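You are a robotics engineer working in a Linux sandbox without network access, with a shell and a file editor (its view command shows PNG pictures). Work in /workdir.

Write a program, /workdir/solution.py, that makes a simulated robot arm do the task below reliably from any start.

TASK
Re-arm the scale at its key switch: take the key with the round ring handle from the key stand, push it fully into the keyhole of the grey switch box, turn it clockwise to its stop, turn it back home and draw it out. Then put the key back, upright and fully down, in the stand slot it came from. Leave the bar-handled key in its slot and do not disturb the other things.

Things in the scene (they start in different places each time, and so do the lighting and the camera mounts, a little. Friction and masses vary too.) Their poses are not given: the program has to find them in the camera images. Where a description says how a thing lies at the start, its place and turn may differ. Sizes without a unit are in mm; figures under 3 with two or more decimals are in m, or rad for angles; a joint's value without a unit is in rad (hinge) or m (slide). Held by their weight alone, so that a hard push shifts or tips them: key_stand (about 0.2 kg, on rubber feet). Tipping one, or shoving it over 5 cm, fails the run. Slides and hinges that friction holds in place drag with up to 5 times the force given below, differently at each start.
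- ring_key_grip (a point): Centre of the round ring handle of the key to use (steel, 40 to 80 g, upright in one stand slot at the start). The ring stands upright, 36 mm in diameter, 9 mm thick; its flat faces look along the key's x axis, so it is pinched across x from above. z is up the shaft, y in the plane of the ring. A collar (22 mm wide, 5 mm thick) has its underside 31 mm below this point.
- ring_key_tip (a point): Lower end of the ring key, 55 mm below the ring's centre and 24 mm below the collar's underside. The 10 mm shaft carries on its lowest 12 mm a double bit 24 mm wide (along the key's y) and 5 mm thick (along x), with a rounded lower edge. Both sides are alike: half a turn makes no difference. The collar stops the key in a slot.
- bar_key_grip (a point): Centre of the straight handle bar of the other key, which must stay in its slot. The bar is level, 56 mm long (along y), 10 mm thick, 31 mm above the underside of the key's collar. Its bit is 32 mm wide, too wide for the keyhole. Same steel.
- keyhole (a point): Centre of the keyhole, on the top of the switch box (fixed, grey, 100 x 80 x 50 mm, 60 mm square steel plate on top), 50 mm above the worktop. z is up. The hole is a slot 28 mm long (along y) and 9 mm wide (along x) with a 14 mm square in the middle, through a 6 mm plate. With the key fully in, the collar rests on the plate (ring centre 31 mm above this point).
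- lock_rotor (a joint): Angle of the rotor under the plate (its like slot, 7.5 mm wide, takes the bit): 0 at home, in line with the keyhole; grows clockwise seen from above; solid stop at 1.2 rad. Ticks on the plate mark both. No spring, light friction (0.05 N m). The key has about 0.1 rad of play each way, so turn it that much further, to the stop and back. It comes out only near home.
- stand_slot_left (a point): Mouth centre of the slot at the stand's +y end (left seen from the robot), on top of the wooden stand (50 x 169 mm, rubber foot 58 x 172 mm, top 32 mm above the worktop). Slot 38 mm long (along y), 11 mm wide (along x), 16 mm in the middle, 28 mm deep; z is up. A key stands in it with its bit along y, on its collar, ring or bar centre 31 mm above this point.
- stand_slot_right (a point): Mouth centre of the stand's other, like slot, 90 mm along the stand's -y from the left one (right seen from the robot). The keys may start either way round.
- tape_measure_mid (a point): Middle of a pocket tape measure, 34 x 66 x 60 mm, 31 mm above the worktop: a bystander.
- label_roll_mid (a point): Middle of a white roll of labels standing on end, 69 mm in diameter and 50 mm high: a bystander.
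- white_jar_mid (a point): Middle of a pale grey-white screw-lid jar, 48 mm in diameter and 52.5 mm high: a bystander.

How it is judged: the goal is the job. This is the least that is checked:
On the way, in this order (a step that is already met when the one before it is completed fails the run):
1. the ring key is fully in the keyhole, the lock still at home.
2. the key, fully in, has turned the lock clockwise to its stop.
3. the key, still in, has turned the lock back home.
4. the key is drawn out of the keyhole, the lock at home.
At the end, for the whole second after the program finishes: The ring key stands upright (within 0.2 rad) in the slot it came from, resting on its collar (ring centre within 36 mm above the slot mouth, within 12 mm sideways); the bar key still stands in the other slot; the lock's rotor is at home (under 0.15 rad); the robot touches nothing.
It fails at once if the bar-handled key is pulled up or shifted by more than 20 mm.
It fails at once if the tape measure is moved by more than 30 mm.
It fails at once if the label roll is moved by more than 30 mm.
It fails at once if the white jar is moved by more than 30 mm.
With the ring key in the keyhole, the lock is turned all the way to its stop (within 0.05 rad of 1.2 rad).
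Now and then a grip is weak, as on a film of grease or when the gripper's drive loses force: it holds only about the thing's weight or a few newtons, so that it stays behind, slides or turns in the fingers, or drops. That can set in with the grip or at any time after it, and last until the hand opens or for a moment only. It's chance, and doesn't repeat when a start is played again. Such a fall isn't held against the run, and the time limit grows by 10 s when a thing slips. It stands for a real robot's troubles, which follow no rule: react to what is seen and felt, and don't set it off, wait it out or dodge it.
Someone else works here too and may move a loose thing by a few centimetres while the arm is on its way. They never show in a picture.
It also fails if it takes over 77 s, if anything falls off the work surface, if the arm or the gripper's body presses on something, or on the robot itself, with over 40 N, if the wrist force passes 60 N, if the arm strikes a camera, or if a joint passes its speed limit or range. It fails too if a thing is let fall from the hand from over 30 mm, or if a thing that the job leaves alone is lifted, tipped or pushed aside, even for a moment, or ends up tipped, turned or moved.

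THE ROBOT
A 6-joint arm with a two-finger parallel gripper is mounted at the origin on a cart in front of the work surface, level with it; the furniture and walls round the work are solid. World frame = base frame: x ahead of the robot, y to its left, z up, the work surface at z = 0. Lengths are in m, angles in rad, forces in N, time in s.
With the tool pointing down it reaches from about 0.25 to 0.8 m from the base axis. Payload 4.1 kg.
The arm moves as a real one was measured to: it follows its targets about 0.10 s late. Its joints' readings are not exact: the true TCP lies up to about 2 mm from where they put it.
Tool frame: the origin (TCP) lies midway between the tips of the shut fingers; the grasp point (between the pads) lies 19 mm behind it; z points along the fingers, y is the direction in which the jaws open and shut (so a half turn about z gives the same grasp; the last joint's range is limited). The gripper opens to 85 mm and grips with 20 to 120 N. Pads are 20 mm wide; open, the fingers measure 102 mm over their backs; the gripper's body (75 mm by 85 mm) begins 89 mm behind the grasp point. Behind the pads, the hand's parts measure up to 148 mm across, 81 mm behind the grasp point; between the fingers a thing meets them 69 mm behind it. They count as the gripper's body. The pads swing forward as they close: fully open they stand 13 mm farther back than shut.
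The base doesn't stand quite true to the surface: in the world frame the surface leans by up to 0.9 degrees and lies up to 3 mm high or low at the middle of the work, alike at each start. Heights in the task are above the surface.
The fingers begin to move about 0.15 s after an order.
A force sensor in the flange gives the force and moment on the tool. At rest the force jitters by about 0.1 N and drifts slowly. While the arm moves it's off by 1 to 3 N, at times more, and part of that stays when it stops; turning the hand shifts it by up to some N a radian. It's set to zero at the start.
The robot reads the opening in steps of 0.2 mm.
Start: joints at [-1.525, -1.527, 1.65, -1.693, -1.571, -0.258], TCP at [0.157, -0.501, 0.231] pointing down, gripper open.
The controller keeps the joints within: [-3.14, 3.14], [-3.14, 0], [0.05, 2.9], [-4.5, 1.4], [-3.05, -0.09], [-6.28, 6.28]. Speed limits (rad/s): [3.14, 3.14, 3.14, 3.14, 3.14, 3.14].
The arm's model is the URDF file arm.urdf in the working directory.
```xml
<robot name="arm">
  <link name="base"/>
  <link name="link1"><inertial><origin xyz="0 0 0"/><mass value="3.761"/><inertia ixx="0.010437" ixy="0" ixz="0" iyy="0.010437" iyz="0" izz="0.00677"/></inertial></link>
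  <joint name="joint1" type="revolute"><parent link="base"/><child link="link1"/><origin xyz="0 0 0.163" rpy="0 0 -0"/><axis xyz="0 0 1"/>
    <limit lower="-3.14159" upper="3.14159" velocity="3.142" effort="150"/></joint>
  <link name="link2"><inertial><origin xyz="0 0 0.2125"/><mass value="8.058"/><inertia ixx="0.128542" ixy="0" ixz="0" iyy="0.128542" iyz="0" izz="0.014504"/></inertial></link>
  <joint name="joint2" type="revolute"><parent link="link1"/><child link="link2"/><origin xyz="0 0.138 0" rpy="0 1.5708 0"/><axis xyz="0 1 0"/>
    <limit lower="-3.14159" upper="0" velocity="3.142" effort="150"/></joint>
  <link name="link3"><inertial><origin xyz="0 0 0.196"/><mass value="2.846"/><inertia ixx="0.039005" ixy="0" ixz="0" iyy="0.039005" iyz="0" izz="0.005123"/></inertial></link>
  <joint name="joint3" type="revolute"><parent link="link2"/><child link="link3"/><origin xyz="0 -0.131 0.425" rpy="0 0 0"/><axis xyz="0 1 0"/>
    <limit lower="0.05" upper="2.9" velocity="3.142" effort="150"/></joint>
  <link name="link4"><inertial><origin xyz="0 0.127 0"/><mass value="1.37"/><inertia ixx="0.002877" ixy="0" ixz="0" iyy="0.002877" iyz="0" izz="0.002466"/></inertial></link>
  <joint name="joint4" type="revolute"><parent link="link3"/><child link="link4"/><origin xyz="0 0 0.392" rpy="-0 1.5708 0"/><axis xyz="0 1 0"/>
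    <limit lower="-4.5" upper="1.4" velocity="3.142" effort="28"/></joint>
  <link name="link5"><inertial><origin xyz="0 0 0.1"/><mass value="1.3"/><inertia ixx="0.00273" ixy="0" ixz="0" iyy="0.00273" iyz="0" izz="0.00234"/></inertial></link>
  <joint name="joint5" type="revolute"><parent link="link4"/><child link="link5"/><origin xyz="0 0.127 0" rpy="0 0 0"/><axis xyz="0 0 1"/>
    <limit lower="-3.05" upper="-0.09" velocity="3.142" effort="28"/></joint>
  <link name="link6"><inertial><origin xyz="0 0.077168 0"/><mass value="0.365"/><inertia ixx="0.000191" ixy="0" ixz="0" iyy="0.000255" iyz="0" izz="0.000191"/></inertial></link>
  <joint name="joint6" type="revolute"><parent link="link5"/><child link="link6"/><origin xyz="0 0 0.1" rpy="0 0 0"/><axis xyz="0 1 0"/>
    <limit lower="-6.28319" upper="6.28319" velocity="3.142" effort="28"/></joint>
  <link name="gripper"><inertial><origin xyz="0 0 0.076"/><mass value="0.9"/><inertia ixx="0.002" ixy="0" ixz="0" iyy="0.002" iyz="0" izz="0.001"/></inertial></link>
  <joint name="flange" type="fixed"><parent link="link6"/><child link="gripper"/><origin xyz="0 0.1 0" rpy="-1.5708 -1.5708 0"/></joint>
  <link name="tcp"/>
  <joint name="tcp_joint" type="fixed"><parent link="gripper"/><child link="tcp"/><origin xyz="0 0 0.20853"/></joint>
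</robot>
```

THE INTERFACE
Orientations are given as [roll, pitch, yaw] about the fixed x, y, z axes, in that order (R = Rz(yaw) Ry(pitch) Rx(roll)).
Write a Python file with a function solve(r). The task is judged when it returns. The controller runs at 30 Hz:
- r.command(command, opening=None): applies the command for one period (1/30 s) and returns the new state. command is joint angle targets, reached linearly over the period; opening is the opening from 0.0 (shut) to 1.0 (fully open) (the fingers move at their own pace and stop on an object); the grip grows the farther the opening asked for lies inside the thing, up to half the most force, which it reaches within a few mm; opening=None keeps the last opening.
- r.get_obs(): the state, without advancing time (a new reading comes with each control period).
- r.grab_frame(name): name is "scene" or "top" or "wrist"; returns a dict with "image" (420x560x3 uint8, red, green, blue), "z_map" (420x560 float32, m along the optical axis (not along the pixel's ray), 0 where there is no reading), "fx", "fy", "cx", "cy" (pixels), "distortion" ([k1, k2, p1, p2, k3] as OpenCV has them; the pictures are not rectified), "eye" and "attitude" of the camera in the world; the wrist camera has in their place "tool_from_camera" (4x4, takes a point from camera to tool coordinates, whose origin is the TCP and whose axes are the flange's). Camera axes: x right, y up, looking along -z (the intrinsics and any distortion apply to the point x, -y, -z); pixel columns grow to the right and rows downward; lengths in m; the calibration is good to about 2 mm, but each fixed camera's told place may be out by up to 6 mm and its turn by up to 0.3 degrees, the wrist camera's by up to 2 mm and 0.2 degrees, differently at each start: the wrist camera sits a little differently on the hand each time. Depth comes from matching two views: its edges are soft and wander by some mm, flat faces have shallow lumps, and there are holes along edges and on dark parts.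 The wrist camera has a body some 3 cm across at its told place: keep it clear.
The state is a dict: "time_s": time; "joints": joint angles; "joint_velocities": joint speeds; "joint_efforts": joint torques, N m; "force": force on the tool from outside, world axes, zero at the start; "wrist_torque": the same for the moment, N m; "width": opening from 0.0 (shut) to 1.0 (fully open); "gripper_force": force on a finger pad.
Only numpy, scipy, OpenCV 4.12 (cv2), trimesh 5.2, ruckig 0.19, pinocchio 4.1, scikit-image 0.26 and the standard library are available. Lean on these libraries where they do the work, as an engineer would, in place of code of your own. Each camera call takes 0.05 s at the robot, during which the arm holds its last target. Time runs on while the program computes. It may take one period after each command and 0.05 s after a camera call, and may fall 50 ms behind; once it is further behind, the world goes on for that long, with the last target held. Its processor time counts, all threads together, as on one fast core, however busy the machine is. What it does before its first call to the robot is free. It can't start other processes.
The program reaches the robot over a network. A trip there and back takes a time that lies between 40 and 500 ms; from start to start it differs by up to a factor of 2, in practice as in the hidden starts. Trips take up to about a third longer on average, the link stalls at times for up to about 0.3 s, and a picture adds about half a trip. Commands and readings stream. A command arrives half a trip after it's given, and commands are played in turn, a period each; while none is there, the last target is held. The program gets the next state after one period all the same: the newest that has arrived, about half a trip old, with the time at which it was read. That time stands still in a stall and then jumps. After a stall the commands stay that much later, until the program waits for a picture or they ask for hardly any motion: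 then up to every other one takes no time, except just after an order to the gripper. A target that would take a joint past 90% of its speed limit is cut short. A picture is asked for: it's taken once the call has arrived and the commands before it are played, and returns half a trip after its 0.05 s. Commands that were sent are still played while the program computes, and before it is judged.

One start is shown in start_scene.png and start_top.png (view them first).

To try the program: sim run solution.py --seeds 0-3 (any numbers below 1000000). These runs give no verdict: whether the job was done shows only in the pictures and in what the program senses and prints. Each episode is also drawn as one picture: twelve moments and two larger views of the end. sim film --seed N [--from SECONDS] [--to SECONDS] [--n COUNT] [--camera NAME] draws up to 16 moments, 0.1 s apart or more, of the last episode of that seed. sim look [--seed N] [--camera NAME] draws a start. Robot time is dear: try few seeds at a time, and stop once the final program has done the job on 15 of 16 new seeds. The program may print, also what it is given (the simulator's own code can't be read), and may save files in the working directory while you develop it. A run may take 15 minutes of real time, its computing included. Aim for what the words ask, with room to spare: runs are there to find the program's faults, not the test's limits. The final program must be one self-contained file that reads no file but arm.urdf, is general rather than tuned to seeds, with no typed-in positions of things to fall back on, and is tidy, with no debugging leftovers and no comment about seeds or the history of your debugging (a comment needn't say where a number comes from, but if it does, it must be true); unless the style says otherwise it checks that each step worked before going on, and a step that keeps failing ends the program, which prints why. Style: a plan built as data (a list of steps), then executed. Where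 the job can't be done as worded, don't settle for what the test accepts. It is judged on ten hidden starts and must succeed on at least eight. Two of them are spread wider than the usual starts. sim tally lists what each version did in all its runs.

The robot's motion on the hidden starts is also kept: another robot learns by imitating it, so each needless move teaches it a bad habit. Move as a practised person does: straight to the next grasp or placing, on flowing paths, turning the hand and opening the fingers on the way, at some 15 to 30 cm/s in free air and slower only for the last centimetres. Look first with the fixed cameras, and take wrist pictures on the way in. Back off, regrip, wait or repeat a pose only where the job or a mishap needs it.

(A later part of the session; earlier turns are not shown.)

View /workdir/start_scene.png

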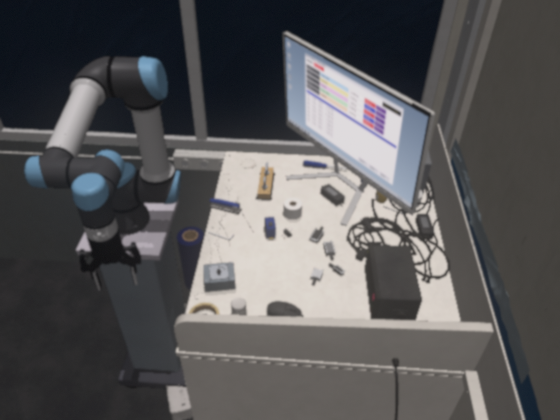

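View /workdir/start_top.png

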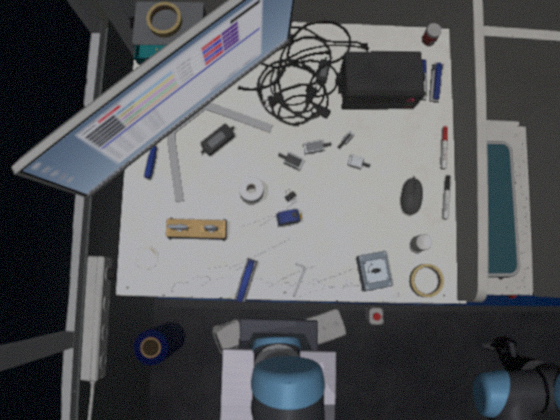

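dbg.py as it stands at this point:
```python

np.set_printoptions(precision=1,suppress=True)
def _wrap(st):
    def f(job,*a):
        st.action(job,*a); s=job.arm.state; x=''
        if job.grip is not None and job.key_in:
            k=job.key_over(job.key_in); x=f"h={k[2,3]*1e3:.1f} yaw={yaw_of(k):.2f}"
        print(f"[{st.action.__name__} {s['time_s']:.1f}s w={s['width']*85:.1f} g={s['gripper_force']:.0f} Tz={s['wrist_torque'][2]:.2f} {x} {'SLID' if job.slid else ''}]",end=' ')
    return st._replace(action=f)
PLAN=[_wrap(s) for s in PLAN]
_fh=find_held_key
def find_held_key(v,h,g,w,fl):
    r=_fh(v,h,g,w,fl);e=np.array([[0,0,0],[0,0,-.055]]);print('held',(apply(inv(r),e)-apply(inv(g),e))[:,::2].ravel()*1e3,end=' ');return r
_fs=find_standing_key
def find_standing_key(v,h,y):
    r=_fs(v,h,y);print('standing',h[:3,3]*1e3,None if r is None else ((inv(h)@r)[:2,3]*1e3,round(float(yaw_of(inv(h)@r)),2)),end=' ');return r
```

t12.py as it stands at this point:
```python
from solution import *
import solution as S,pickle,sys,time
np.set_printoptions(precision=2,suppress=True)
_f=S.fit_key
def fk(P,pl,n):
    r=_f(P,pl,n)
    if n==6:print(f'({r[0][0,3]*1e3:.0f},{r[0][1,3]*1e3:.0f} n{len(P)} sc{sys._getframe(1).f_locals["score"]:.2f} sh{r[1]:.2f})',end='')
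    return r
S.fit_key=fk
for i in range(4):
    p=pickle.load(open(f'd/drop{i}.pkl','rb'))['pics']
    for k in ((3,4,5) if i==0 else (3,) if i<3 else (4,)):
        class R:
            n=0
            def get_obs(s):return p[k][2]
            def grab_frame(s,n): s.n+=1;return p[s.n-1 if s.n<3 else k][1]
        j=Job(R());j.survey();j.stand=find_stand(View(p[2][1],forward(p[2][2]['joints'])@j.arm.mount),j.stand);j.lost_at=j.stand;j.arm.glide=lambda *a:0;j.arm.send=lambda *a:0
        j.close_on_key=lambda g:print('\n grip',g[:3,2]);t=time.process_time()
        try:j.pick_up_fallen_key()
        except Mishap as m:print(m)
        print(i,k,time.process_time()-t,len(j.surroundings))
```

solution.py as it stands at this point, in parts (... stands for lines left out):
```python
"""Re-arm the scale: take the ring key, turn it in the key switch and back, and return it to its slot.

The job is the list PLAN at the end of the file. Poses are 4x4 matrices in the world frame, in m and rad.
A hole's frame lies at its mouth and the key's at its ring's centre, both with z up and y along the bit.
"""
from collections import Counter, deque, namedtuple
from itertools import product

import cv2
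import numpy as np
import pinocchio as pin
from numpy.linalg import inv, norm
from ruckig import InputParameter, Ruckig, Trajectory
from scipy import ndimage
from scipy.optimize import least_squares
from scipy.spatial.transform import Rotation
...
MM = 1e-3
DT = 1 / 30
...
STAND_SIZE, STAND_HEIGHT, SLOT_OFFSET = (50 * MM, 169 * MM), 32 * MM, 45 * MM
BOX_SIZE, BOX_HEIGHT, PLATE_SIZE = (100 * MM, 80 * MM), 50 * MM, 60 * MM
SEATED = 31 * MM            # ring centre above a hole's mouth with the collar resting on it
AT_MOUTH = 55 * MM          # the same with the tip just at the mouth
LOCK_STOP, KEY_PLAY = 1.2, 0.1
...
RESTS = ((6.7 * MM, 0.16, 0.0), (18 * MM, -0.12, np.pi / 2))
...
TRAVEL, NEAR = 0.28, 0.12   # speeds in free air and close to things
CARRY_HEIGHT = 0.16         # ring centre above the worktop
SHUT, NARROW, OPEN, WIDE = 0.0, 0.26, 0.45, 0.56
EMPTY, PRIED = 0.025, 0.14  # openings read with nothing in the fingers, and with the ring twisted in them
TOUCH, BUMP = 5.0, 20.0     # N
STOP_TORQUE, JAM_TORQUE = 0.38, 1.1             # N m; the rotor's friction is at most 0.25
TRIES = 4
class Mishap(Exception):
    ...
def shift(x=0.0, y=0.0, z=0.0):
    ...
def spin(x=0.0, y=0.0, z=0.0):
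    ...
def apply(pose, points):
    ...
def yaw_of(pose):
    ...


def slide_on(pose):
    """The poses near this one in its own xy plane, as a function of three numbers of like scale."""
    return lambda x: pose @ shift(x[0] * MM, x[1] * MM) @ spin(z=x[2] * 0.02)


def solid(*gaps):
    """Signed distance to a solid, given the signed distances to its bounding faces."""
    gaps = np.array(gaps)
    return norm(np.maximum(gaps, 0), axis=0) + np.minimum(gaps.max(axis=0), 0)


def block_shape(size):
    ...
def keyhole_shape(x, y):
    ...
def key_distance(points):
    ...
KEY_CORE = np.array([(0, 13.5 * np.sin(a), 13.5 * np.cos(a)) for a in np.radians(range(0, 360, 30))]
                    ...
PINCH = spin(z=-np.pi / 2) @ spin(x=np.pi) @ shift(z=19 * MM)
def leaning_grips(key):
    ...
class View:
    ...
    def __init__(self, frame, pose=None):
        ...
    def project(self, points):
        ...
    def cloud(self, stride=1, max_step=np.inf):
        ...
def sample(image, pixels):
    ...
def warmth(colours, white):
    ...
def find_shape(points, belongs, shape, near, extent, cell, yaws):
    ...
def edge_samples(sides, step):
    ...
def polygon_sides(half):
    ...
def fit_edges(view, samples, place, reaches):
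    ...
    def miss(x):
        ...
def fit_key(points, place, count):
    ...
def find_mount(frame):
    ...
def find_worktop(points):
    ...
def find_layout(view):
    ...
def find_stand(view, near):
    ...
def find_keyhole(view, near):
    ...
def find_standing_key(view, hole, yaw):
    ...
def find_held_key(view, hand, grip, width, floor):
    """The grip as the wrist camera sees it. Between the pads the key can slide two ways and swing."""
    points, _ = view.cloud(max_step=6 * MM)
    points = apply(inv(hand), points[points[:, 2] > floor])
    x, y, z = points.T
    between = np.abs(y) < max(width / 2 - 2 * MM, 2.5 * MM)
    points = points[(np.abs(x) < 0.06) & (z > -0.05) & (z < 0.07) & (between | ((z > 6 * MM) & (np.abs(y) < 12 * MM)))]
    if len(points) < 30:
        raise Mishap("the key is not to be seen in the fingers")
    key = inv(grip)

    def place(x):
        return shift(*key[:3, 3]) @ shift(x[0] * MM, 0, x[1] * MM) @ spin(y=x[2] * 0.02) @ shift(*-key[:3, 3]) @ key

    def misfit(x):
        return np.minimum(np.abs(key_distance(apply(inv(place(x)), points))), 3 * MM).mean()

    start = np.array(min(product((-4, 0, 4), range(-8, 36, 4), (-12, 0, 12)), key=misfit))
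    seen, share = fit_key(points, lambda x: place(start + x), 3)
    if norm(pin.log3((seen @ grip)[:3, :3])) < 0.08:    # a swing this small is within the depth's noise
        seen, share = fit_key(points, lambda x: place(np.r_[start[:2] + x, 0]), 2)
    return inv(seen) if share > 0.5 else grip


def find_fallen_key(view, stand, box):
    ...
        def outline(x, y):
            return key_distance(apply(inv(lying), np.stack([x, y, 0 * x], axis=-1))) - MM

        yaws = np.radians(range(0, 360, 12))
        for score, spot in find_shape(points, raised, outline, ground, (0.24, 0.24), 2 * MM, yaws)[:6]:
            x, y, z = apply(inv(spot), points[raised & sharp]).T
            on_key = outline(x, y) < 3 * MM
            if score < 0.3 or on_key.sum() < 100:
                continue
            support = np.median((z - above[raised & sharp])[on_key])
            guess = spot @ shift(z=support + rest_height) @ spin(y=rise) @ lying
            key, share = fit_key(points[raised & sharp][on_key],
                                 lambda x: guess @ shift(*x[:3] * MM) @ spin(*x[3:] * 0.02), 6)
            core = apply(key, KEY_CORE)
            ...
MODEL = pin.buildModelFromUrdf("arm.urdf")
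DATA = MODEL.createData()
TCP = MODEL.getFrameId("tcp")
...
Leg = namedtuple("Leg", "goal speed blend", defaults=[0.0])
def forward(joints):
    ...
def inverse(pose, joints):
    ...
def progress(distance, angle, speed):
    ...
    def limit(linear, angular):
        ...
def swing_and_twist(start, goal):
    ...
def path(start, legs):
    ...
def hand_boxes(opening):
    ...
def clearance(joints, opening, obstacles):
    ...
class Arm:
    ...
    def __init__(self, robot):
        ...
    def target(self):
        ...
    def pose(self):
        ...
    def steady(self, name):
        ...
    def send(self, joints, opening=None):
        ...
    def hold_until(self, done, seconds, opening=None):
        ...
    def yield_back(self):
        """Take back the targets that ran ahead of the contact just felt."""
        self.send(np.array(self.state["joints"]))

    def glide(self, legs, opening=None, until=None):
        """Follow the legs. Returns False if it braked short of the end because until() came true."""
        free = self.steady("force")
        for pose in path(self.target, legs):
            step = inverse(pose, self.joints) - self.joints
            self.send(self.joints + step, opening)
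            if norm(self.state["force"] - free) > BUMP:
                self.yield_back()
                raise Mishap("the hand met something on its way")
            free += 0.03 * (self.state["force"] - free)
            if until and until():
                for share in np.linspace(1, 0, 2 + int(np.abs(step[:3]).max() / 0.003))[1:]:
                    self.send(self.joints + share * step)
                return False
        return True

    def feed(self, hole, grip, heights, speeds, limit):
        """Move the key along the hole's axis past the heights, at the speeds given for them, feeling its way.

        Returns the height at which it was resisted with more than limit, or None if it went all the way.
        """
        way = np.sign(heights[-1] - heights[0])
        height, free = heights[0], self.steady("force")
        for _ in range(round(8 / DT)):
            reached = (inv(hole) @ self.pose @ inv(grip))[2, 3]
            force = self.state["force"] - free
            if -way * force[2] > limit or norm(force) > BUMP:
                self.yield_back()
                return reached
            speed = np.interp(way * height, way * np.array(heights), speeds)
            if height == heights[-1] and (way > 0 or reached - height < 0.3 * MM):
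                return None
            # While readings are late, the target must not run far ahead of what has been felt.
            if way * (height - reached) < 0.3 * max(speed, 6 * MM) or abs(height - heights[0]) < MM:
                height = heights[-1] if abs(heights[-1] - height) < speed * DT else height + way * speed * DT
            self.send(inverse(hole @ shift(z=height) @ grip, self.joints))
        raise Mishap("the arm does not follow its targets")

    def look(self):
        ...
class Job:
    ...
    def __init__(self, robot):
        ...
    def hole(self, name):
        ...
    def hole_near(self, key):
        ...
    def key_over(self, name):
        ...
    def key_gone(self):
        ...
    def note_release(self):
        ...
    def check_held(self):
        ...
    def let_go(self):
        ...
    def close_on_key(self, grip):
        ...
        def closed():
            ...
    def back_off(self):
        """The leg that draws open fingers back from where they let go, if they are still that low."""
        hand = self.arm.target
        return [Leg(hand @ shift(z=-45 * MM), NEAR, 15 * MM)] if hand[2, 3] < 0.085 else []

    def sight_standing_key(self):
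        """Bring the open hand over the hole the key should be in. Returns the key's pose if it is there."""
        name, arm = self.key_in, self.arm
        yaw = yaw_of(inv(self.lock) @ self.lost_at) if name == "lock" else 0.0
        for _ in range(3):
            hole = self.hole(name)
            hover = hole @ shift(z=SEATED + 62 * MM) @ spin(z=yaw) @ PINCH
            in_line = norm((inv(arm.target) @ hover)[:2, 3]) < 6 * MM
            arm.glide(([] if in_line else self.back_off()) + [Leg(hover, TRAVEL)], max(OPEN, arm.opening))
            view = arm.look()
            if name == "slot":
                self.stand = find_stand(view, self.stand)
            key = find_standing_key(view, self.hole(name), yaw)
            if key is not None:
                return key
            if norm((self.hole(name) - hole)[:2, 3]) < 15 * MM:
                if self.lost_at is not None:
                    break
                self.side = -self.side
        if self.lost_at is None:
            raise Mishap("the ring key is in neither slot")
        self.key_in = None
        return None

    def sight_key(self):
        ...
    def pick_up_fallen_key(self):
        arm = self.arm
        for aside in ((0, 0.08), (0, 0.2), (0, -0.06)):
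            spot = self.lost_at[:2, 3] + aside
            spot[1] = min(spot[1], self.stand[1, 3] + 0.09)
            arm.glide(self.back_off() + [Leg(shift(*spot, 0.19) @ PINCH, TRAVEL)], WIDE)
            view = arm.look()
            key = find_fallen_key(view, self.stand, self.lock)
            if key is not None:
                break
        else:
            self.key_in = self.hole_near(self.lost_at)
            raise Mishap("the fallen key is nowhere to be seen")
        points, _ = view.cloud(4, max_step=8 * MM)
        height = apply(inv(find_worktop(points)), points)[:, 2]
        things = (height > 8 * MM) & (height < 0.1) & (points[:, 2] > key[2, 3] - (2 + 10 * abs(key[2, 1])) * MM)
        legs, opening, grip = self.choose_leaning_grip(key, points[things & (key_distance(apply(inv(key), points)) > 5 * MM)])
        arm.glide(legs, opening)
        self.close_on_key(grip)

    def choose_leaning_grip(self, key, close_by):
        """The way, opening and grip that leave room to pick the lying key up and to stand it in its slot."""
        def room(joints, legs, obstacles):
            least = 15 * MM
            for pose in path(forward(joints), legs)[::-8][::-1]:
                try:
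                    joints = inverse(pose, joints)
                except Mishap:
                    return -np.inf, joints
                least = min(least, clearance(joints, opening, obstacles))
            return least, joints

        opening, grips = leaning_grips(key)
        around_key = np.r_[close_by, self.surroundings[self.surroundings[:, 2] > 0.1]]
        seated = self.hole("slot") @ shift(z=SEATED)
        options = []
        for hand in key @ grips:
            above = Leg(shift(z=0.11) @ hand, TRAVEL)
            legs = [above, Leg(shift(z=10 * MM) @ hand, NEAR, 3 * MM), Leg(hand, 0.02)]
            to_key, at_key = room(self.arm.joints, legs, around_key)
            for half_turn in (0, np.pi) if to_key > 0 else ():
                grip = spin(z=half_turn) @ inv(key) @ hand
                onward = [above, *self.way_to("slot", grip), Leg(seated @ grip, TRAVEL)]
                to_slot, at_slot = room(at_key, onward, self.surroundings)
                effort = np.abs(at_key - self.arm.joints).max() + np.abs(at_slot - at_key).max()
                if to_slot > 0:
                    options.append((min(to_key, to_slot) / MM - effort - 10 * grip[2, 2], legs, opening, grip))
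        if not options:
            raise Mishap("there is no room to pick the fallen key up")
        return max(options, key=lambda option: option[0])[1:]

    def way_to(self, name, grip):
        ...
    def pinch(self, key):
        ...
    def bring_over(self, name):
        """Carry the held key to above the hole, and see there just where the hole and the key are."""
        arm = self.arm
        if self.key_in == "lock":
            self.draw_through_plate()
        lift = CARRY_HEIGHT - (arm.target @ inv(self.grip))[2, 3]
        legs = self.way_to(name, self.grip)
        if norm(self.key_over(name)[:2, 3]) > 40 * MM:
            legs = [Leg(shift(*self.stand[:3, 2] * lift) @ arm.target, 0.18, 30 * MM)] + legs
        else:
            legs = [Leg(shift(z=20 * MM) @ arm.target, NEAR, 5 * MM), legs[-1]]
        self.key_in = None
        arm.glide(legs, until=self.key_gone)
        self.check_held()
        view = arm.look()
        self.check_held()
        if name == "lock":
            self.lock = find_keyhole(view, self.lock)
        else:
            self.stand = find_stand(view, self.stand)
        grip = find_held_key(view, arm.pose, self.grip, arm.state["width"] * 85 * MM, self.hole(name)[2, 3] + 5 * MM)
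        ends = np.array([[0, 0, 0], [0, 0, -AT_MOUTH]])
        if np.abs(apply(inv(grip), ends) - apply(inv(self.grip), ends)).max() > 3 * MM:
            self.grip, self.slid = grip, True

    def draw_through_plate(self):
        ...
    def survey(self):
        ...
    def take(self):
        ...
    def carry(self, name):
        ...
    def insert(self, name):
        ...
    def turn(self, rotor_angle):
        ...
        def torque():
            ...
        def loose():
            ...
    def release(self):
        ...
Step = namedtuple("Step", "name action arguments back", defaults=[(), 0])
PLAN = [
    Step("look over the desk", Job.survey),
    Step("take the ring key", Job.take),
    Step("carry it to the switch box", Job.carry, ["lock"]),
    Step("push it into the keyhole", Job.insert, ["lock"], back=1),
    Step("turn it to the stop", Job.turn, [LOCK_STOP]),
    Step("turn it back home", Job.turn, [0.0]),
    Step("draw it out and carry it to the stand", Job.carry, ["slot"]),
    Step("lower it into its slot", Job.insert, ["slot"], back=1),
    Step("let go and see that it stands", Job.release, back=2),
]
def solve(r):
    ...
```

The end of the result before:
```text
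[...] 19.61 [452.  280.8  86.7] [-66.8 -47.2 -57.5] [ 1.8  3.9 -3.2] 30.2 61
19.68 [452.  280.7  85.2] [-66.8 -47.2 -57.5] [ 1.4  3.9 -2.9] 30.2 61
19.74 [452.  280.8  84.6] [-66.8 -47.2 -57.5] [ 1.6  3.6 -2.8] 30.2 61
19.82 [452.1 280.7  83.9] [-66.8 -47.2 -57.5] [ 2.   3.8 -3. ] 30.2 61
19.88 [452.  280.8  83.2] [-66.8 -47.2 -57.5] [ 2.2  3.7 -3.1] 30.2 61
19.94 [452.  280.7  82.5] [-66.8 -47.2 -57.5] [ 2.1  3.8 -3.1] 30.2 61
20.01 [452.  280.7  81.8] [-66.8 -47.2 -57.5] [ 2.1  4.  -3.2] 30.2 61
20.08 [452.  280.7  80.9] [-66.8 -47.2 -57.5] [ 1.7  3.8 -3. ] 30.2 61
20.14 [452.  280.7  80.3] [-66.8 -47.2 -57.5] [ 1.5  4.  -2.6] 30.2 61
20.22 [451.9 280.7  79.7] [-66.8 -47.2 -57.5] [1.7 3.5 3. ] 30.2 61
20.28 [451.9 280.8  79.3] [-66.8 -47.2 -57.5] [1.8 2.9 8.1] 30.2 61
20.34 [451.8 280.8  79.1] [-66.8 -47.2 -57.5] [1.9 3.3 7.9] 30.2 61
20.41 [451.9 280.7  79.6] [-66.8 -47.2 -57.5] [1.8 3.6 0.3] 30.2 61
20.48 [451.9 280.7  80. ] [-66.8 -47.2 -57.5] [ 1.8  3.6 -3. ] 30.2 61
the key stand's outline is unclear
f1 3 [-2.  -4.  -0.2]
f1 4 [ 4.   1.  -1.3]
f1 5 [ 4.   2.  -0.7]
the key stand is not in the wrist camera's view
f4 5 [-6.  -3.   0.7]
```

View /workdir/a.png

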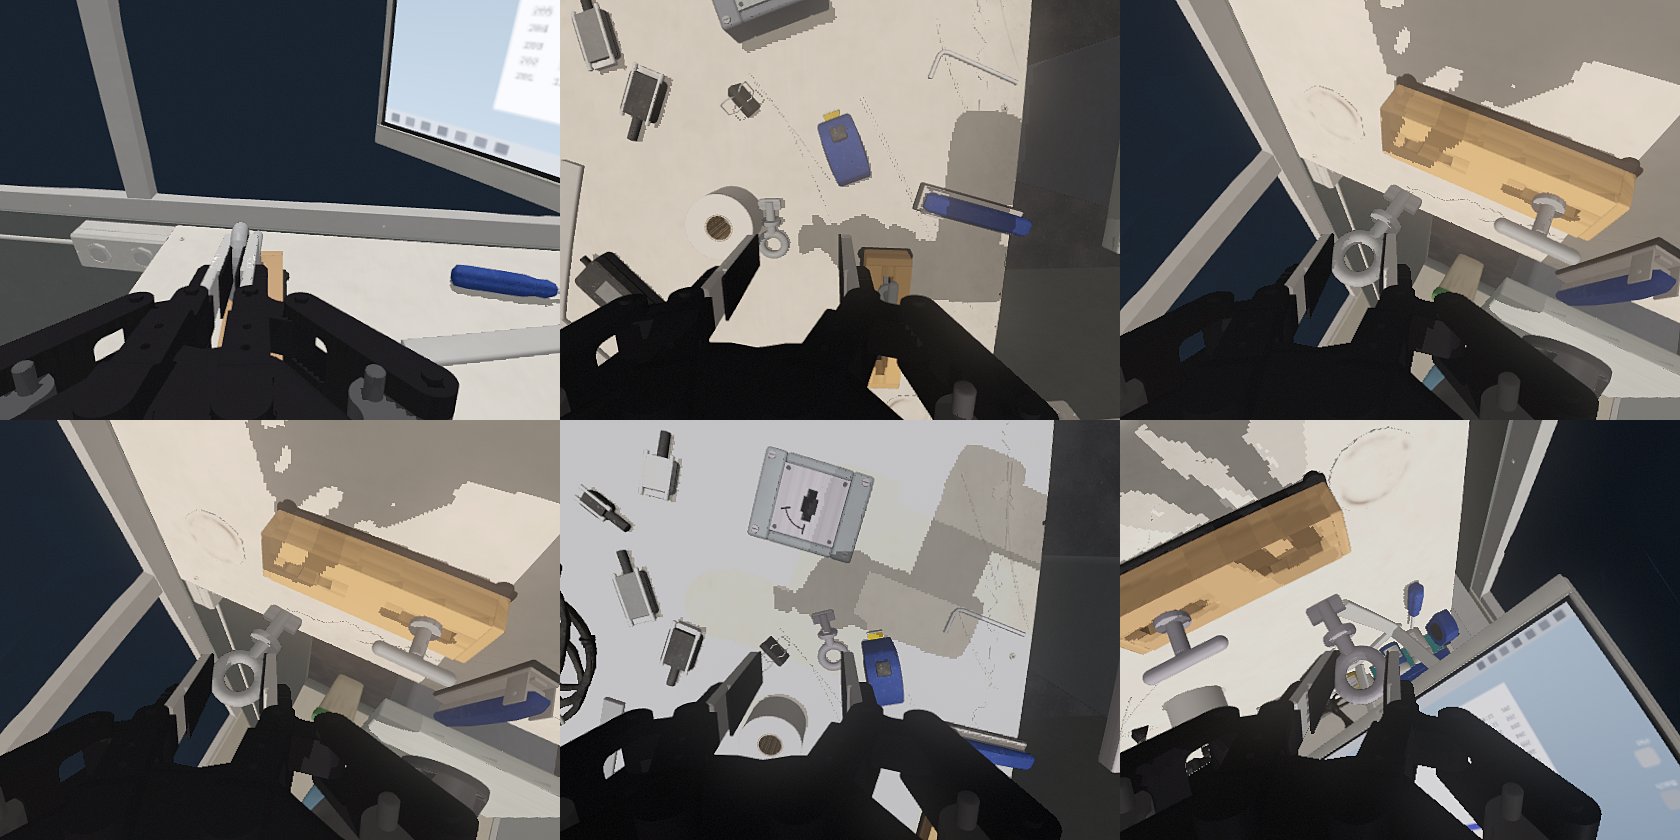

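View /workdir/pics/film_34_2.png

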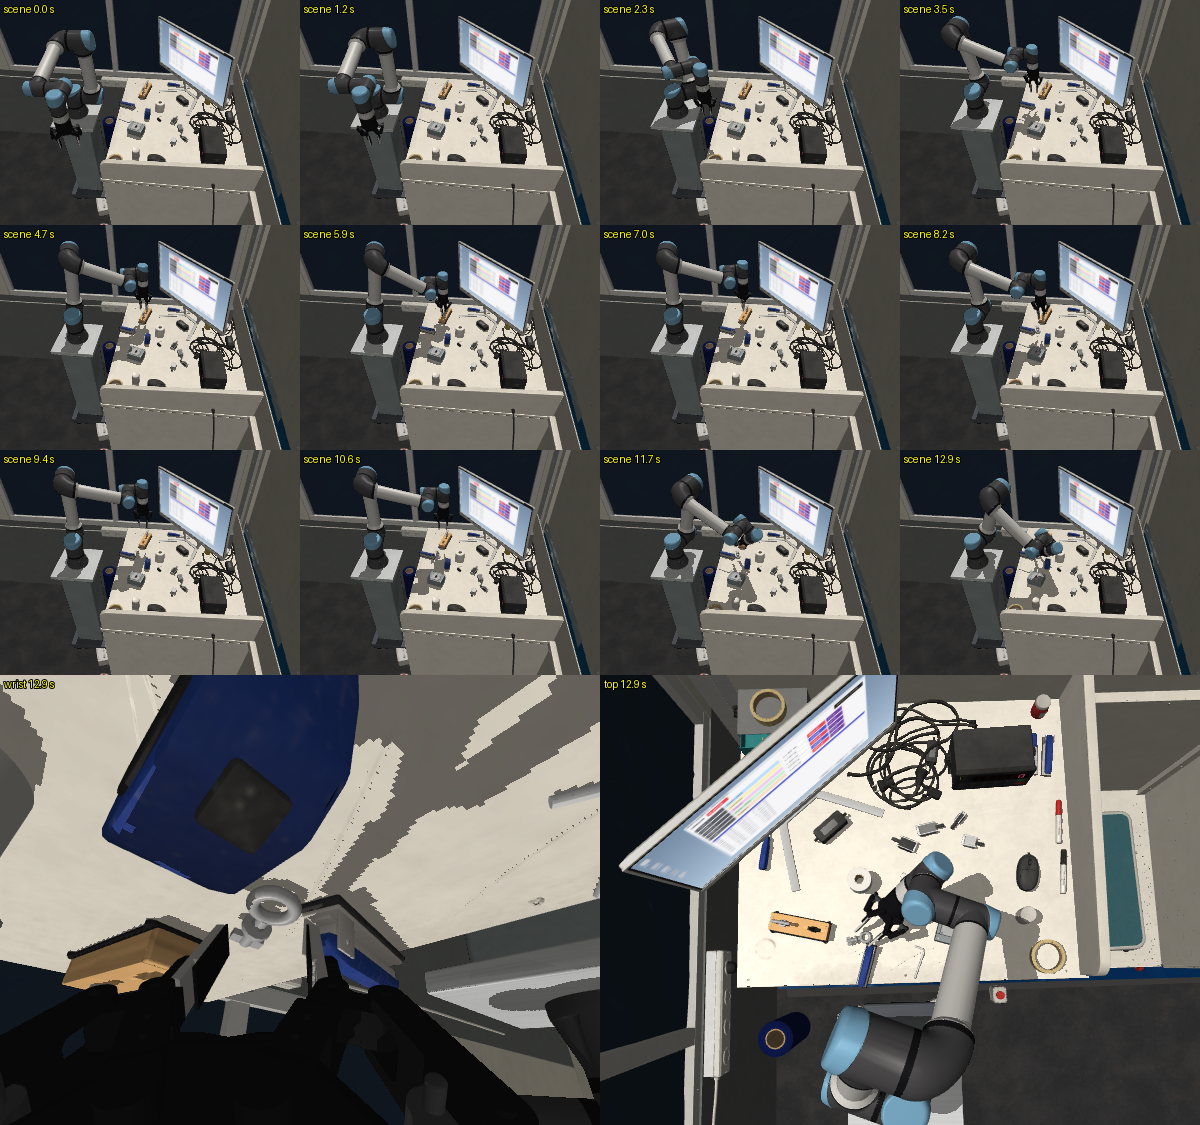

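```bash
cd /workdir; export OMP_NUM_THREADS=1; python3 - <<'E'
s=open('solution.py').read()
def rep(a,b):
    global s
    assert s.count(a)==1,a
    s=s.replace(a,b)
rep('''    if norm(pin.log3((seen @ grip)[:3, :3])) < 0.08:    # a swing this small is within the depth's noise
''','''    if width > 20 * MM:                                 # held by its rim, it shows its whole face and can also roll
        seen, share = fit_key(points, float_around(seen), 6)
    elif norm(pin.log3((seen @ grip)[:3, :3])) < 0.08:  # edge-on, a swing this small is within the depth's noise
''')
rep('''def solid(''','''def float_around(pose):
    """All the poses near this one, as a function of six numbers of like scale."""
    return lambda x: pose @ shift(*x[:3] * MM) @ spin(*x[3:] * 0.02)


def solid(''')
rep('''[on_key],
                                 lambda x: guess @ shift(*x[:3] * MM) @ spin(*x[3:] * 0.02), 6)''','[on_key], float_around(guess), 6)')
rep('''        else:
            self.stand = find_stand(view, self.stand)
''','''        elif self.pinched:
            self.stand = find_stand(view, self.stand)
        else:
            with suppress(Mishap):      # a leaning hand's view is only good enough to tell that the stand was moved
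                stand = find_stand(view, self.stand)
                if norm((stand - self.stand)[:2, 3]) > 12 * MM:
                    self.stand = stand
''')
rep("from itertools","from contextlib import suppress\nfrom itertools")
rep("view.cloud(4, max_step=8 * MM)","view.cloud(3, max_step=25 * MM)")
rep('''        legs, opening, grip = self.choose_leaning_grip(key, points[things & (key_distance(apply(inv(key), points)) > 5 * MM)])
        arm.glide(legs, opening)
        self.close_on_key(grip)
''','''        things &= key_distance(apply(inv(key), points)) > 8 * MM
        hand, opening, grip = self.choose_leaning_grip(key, points[things])
        arm.glide([Leg(shift(z=0.11) @ hand, TRAVEL), Leg(shift(z=45 * MM) @ hand, NEAR)], opening)
        spot = shift(*hand[:3, 3])
        touched = arm.feed(spot, inv(spot) @ hand, np.array([45, 8, 3, -3]) * MM, (0.012, 0.012, 0.005, 0.005), TOUCH)
        if touched is not None and touched > 4 * MM:
            raise Mishap("something is in the fingers' way to the fallen key")
        arm.glide([Leg(shift(z=2 * MM) @ arm.target, NEAR)])    # room for the pads to swing forward as they close
        self.close_on_key(grip @ inv(hand) @ arm.target)
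''')
rep('"""The way, opening and grip that','"""The tool pose, opening and grip that')
rep('''        def room(joints, legs, obstacles):
            least = 15 * MM
            for pose in path(forward(joints), legs)[::-8][::-1]:
''','''        def room(joints, poses, obstacles):
            least = 15 * MM
            for pose in poses:
''')
rep('''            legs = [above, Leg(shift(z=10 * MM) @ hand, NEAR, 3 * MM), Leg(hand, 0.02)]
            to_key, at_key = room(self.arm.joints, legs, around_key)
''','''            down = [shift(z=z * MM) @ hand for z in range(56, -1, -7)]
            to_key, at_key = room(self.arm.joints, path(self.arm.target, [above])[::8] + down, around_key)
''')
rep("room(at_key, onward, self","room(at_key, path(hand, onward)[::8] + [seated @ grip], self")
rep("[Leg(hand @ shift(z=-45 * MM), NEAR, 15 * MM)]","[Leg(shift(z=45 * MM) @ hand, NEAR, 10 * MM)]")
rep("The leg that draws open fingers back from where they let go, if they are still that low.","The leg that lifts the empty fingers clear before they move sideways, if they are low.")
rep("        self.send(np.array(self.state[\"joints\"]))\n","        self.send(np.array(self.state[\"joints\"]))\n")
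rep('''                self.yield_back()
                raise Mishap("the hand met''','''                self.yield_back()
                self.hold_until(lambda: norm(self.state["force"] - free) < TOUCH, 0.5)
                raise Mishap("the hand met''')
open('solution.py','w').write(s)
E
sed -i 's/\[:,::2\].ravel()/.ravel()/' dbg.py
(cat solution.py dbg.py inj.py; echo "CASES={37746:(2,38,.14,8),37719:(2,45,.14,8),36379:(2,25,.14,8),37898:(6,60,.14,8),37934:(2,70,.14,8)}"; cat rec.py) > dev.py; sim run dev.py --seeds 0-4
```

```text
seed 0: ran (11.54 s, 1.1 s of it while the program computed)
  peaks (forces smoothed over 0.04 s; joint_speed as a share of its limit): {'wrist_N': 3.21, 'joint_speed': 0.31}
  printed:
    CASE (2, 38, 0.14, 8)
    [survey 0.0s w=85.0 g=0 Tz=0.00  ] standing [442.  261.4  32.9] (array([1.2, 1. ]), 0.0) [take 6.0s w=6.2 g=62 Tz=-0.00 h=31.0 yaw=-0.00 ] 8.1 s, 'carry it to the switch box': the key slipped out of the fingers
    fallen (array([433.6,   9.8,  21.2]), array([-0.7, -9.9,  1.2]), array([-0.1, -1.2, -9.9]))
    Traceback (most recent call last):
      File "/workdir/dev.py", line 970, in solve
        try: _solve(R)
             ~~~~~~^^^
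      File "/workdir/dev.py", line 956, in solve
        def solve(r):_s0(_Inj(r))
                     ~~~^^^^^^^^^
      File "/workdir/dev.py", line 901, in solve
        step.action(job, *step.arguments)
        ~~~~~~~~~~~^^^^^^^^^^^^^^^^^^^^^^
      File "/workdir/dev.py", line 933, in f
        _cur.update(i=i,n=0); st.action(job,*a)
                              ~~~~~~~~~^^^^^^^^
      File "/workdir/dev.py", line 915, in f
        st.action(job,*a); s=job.arm.state; x=''
        ~~~~~~~~~^^^^^^^^
      File "/workdir/dev.py", line 819, in carry
        key = self.sight_key()
      File "/workdir/dev.py", line 689, in sight_key
        self.pick_up_fallen_key()
        ~~~~~~~~~~~~~~~~~~~~~~~^^
      File "/workdir/dev.py", line 715, in pick_up_fallen_key
        hand, opening, grip = self.choose_leaning_grip(key, points[things])
                              ~~~~~~~~~~~~~~~~~~~~~~~~^^^^^^^^^^^^^^^^^^^^^
      File "/workdir/dev.py", line 750, in choose_leaning_grip
        options.append((min(to_key, to_slot) / MM - effort - 10 * grip[2, 2], legs, opening, grip))
                                                                              ^^^^
    NameError: name 'legs' is not defined. Did you mean: 'Leg'?
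    
    d/r_37746.pkl
seed 1: ran (13.96 s, 2.62 s of it while the program computed)
  peaks (forces smoothed over 0.04 s; joint_speed as a share of its limit): {'wrist_N': 3.22, 'joint_speed': 0.32}
  printed:
    CASE (2, 45, 0.14, 8)
    [survey 0.0s w=85.0 g=0 Tz=0.00  ] standing [445.3 276.2  30.4] (array([0.1, 0.9]), 0.0) [take 6.0s w=6.2 g=63 Tz=-0.03 h=31.0 yaw=-0.00 ] 8.3 s, 'carry it to the switch box': the key slipped out of the fingers
    fallen (array([557. , 134.2,   5. ]), array([ 6.4,  7.5, -1.6]), array([-7.6,  6.5, -0. ]))
    9.6 s, 'carry it to the switch box': there is no room to pick the fallen key up
    fallen (array([557.3, 134.2,   5.1]), array([ 6.5,  7.5, -1.6]), array([-7.5,  6.6, -0. ]))
    10.8 s, 'carry it to the switch box': there is no room to pick the fallen key up
    fallen (array([556.6, 134.3,   4.9]), array([ 6.3,  7.6, -1.6]), array([-7.7,  6.4, -0. ]))
    11.9 s, 'carry it to the switch box': there is no room to pick the fallen key up
    Giving up: 'carry it to the switch box' failed 4 times.
    d/r_37719.pkl
seed 2: ran (11.1 s, 0.98 s of it while the program computed)
  peaks (forces smoothed over 0.04 s; joint_speed as a share of its limit): {'wrist_N': 3.25, 'joint_speed': 0.34}
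  printed:
    CASE (2, 25, 0.14, 8)
    [survey 0.0s w=85.0 g=0 Tz=0.00  ] standing [451.7 244.8  29.9] (array([0.5, 1. ]), -0.0) [take 6.1s w=6.4 g=63 Tz=0.01 h=31.0 yaw=0.00 ] 7.7 s, 'carry it to the switch box': the key slipped out of the fingers
    fallen (array([505.8, 130.8,   4.5]), array([ 5.3, -8.4, -1.5]), array([ 8.5,  5.3, -0. ]))
    Traceback (most recent call last):
      File "/workdir/dev.py", line 970, in solve
        try: _solve(R)
             ~~~~~~^^^
      File "/workdir/dev.py", line 956, in solve
        def solve(r):_s0(_Inj(r))
                     ~~~^^^^^^^^^
      File "/workdir/dev.py", line 901, in solve
        step.action(job, *step.arguments)
        ~~~~~~~~~~~^^^^^^^^^^^^^^^^^^^^^^
      File "/workdir/dev.py", line 933, in f
        _cur.update(i=i,n=0); st.action(job,*a)
                              ~~~~~~~~~^^^^^^^^
      File "/workdir/dev.py", line 915, in f
        st.action(job,*a); s=job.arm.state; x=''
        ~~~~~~~~~^^^^^^^^
      File "/workdir/dev.py", line 819, in carry
        key = self.sight_key()
      File "/workdir/dev.py", line 689, in sight_key
        self.pick_up_fallen_key()
        ~~~~~~~~~~~~~~~~~~~~~~~^^
      File "/workdir/dev.py", line 715, in pick_up_fallen_key
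        hand, opening, grip = self.choose_leaning_grip(key, points[things])
                              ~~~~~~~~~~~~~~~~~~~~~~~~^^^^^^^^^^^^^^^^^^^^^
      File "/workdir/dev.py", line 750, in choose_leaning_grip
        options.append((min(to_key, to_slot) / MM - effort - 10 * grip[2, 2], legs, opening, grip))
                                                                              ^^^^
    NameError: name 'legs' is not defined. Did you mean: 'Leg'?
    
    d/r_36379.pkl
seed 3: ran (21.83 s, 1.15 s of it while the program computed)
  peaks (forces smoothed over 0.04 s; joint_speed as a share of its limit): {'wrist_N': 12.77, 'joint_speed': 0.38}
  printed:
    CASE (6, 60, 0.14, 8)
    [survey 0.0s w=85.0 g=0 Tz=0.01  ] standing [478.1 237.9  30.8] (array([0.2, 0.9]), 0.0) [take 5.9s w=6.2 g=63 Tz=-0.01 h=31.0 yaw=0.00 ] held [-0.3  0.   0.2 -0.3  0.   0.2] [carry 9.1s w=6.2 g=62 Tz=0.00  ] [insert 12.3s w=6.2 g=63 Tz=-0.01 h=31.7 yaw=-0.00 ] [turn 14.1s w=6.2 g=63 Tz=0.54 h=31.7 yaw=-1.38 ] [turn 16.1s w=6.2 g=63 Tz=-0.56 h=31.7 yaw=0.18 ] 18.9 s, 'draw it out and carry it to the stand': the key slipped out of the fingers
    fallen (array([449.8, -83.1,   9.1]), array([ 8.4,  5.2, -1.6]), array([-5.3,  8.5,  0. ]))
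    Traceback (most recent call last):
      File "/workdir/dev.py", line 970, in solve
        try: _solve(R)
             ~~~~~~^^^
      File "/workdir/dev.py", line 956, in solve
        def solve(r):_s0(_Inj(r))
                     ~~~^^^^^^^^^
      File "/workdir/dev.py", line 901, in solve
        step.action(job, *step.arguments)
        ~~~~~~~~~~~^^^^^^^^^^^^^^^^^^^^^^
      File "/workdir/dev.py", line 933, in f
        _cur.update(i=i,n=0); st.action(job,*a)
                              ~~~~~~~~~^^^^^^^^
      File "/workdir/dev.py", line 915, in f
        st.action(job,*a); s=job.arm.state; x=''
        ~~~~~~~~~^^^^^^^^
      File "/workdir/dev.py", line 819, in carry
        key = self.sight_key()
      File "/workdir/dev.py", line 689, in sight_key
        self.pick_up_fallen_key()
        ~~~~~~~~~~~~~~~~~~~~~~~^^
      File "/workdir/dev.py", line 715, in pick_up_fallen_key
        hand, opening, grip = self.choose_leaning_grip(key, points[things])
                              ~~~~~~~~~~~~~~~~~~~~~~~~^^^^^^^^^^^^^^^^^^^^^
      File "/workdir/dev.py", line 750, in choose_leaning_grip
        options.append((min(to_key, to_slot) / MM - effort - 10 * grip[2, 2], legs, opening, grip))
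                                                                              ^^^^
    NameError: name 'legs' is not defined. Did you mean: 'Leg'?
    
    d/r_37898.pkl
seed 4: ran (16.11 s, 3.07 s of it while the program computed)
  peaks (forces smoothed over 0.04 s; joint_speed as a share of its limit): {'wrist_N': 2.78, 'joint_speed': 0.37}
  printed:
    CASE (2, 70, 0.14, 8)
    [survey 0.0s w=85.0 g=0 Tz=0.01  ] standing [397.8 314.5  30.5] (array([0.2, 0.1]), 0.0) [take 6.2s w=6.2 g=63 Tz=-0.01 h=31.0 yaw=-0.00 ] 9.1 s, 'carry it to the switch box': the key slipped out of the fingers
    standing [ 536.6 -171.5   51.3] None fallen (array([558.6,  10.2,   6.7]), array([-2.2,  9.6, -1.5]), array([-9.7, -2.2,  0. ]))
    11.2 s, 'carry it to the switch box': there is no room to pick the fallen key up
    fallen (array([558.4,   9.8,   6.7]), array([-2.1,  9.6, -1.5]), array([-9.8, -2.2, -0. ]))
    12.5 s, 'carry it to the switch box': there is no room to pick the fallen key up
    fallen (array([558.5,  10.4,   6.7]), array([-2.2,  9.6, -1.6]), array([-9.8, -2.2,  0. ]))
    13.8 s, 'carry it to the switch box': there is no room to pick the fallen key up
    Giving up: 'carry it to the switch box' failed 4 times.
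    d/r_37934.pkl
seed 0 drawn, picture: /workdir/pics/film_39_0.png
seed 1 drawn, picture: /workdir/pics/film_39_1.png
seed 2 drawn, picture: /workdir/pics/film_39_2.png
seed 3 drawn, picture: /workdir/pics/film_39_3.png
seed 4 drawn, picture: /workdir/pics/film_39_4.png
5 run
```

```bash
cd /workdir; export OMP_NUM_THREADS=1 OPENBLAS_NUM_THREADS=1; sed -i 's/10 \* grip\[2, 2\], legs, opening/10 * grip[2, 2], hand, opening/' solution.py; i=4; for n in 37746 37719 36379 37898 37934; do cp d/r_$n.pkl d/drop$i.pkl; i=$((i+1)); done
cat > t14.py <<'E'
from solution import *
import solution as S,pickle,sys,time
np.set_printoptions(precision=2,suppress=True,linewidth=200)
ims=[];_c=S.clearance
def cl(q,o,obs):
    r=_c(q,o,obs);L=sys._getframe(2).f_locals;k=(L['hand'].tobytes(),L.get('half_turn') if obs is L['self'].surroundings else -1);seen[k]=min(seen.get(k,9),r);st['key']=L['key'];st['obs']=L['close_by'];return r
S.clearance=cl
for i,k in enumerate((3,3,3,4,3,3,3,4,4)):
    p=pickle.load(open(f'd/drop{i}.pkl','rb'))['pics'];seen={};st={}
    class R:
        n=0
        def get_obs(s):return p[k][2]
        def grab_frame(s,n): s.n+=1;return p[s.n-1 if s.n<3 else k][1]
    j=Job(R());j.survey();V=lambda k:View(p[k][1],forward(p[k][2]['joints'])@j.arm.mount);j.stand=find_stand(V(2),j.stand);j.lost_at=j.stand;j.arm.glide=lambda *a:0;j.arm.send=lambda *a:0;j.arm.feed=lambda *a:0
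    j.close_on_key=lambda g:print('ok')
    try:j.pick_up_fallen_key()
    except Mishap as m:print(m)
    print(i,' '.join((f'{v*1e3:.0f}' if kk[1]==-1 else f'({v*1e3:.0f})') for kk,v in seen.items()))
    v=V(k);c=v.project(st['key'][None,:3,3])[0].astype(int);im=cv2.resize(v.image[...,::-1],None,fx=3,fy=3)
    for u in v.project(st['obs']):cv2.circle(im,tuple((u*3+1).astype(int)),1,(0,0,255),-1)
    ims.append(cv2.getRectSubPix(im,(450,450),(float(c[0]*3),float(c[1]*3))))
cv2.imwrite('a.png',np.vstack([np.hstack(ims[i:i+3]) for i in(0,3,6)]))
E
python3 t14.py
```

View /workdir/a.png

```text
there is no room to pick the fallen key up
0 -10 -10 -10 -10 -10 -10 -10 -10
ok
1 -36 -40 -6 -6 -5 -5 -5 -5 -73 -74 -32 -32 -8 -8 -8 -8 -4 4 (-14) (-7) 3 (-2) (-21) 3 (-10) (-21) 2 (3) (-39) 2 (-1) (-39) 1 (4) (-52) 1 (6) (-52)
ok
2 -12 -12 -5 -5 1 (4) (4) 1 (4) (4) 5 (10) (7) 5 (10) (7) -7 -7 -3 -3 -2 -2 2 (14) (-8) 2 (14) (-8) -10 -10 -3 -3 6 (-1) (18) 6 (-1) (18) 14 (-10) (18) 14 (-10) (18)
ok
3 11 (26) (-6) 11 (27) (-6) 11 (26) (-18) 11 (26) (-18) 11 (25) (-29) 11 (25) (-29) 11 (18) (-31) 11 (18) (-31) 8 (17) (-71) 8 (17) (-70) 9 (18) (-68) 9 (18) (-70) 10 (15) (-59) 10 (15) (-57) 10 (14) (-45) 10 (14) (-44) -0 10 (23) (27) 8 (7) (9) 8 (18) (24) 8 (2) (4) 8 (2) (4) 8 (-1) (-14) 8 (-1) (-13)
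ok
4 -1 -1 -1 -1 1 (6) (3) 1 (6) (-6) 6 (-21) (-5) 6 (-21) (-8)
there is no room to pick the fallen key up
5 -60 -60 -18 -18 -3 -3 -3 -3 -55 -51 -13 -13 -3 -3 -2 -2 -20 -23 0 (-1) (-27) 0 (-1) (-28) -0 -0 -1 -1
ok
6 -12 -12 -5 -5 1 (10) (10) 1 (10) (10) 6 (9) (8) 6 (9) (8) 0 (-1) (-38) 0 (-1) (-38) -1 -1 -0 -0 3 (18) (-6) 3 (18) (-8) -11 -11 1 (7) (7) 1 (7) (7) 13 (-1) (20) 13 (-1) (20) 22 (-10) (22) 22 (-10) (22)
ok
7 -5 -5 4 (0) (-17) 4 (0) (-17) 23 (19) (-29) 23 (19) (-30) 37 (19) (-31) 37 (19) (-30) -0 -0 3 (-2) (-68) 3 (-2) (-68) 11 (8) (-58) 11 (8) (-58) 21 (16) (-45) 21 (16) (-44) -10 -10 9 (5) (5) 9 (5) (5) 25 (2) (8) 31 (2) (8) 39 (-1) (-14) 47 (-1) (-13)
there is no room to pick the fallen key up
8 -11 -11 -7 -7 -1 -1 4 (-7) (-23) 4 (-7) (-23) -11 -11 -4 -4 -2 -2 -2 -2 -8 -8 -6 -6 -3 -3 -2 -2
```

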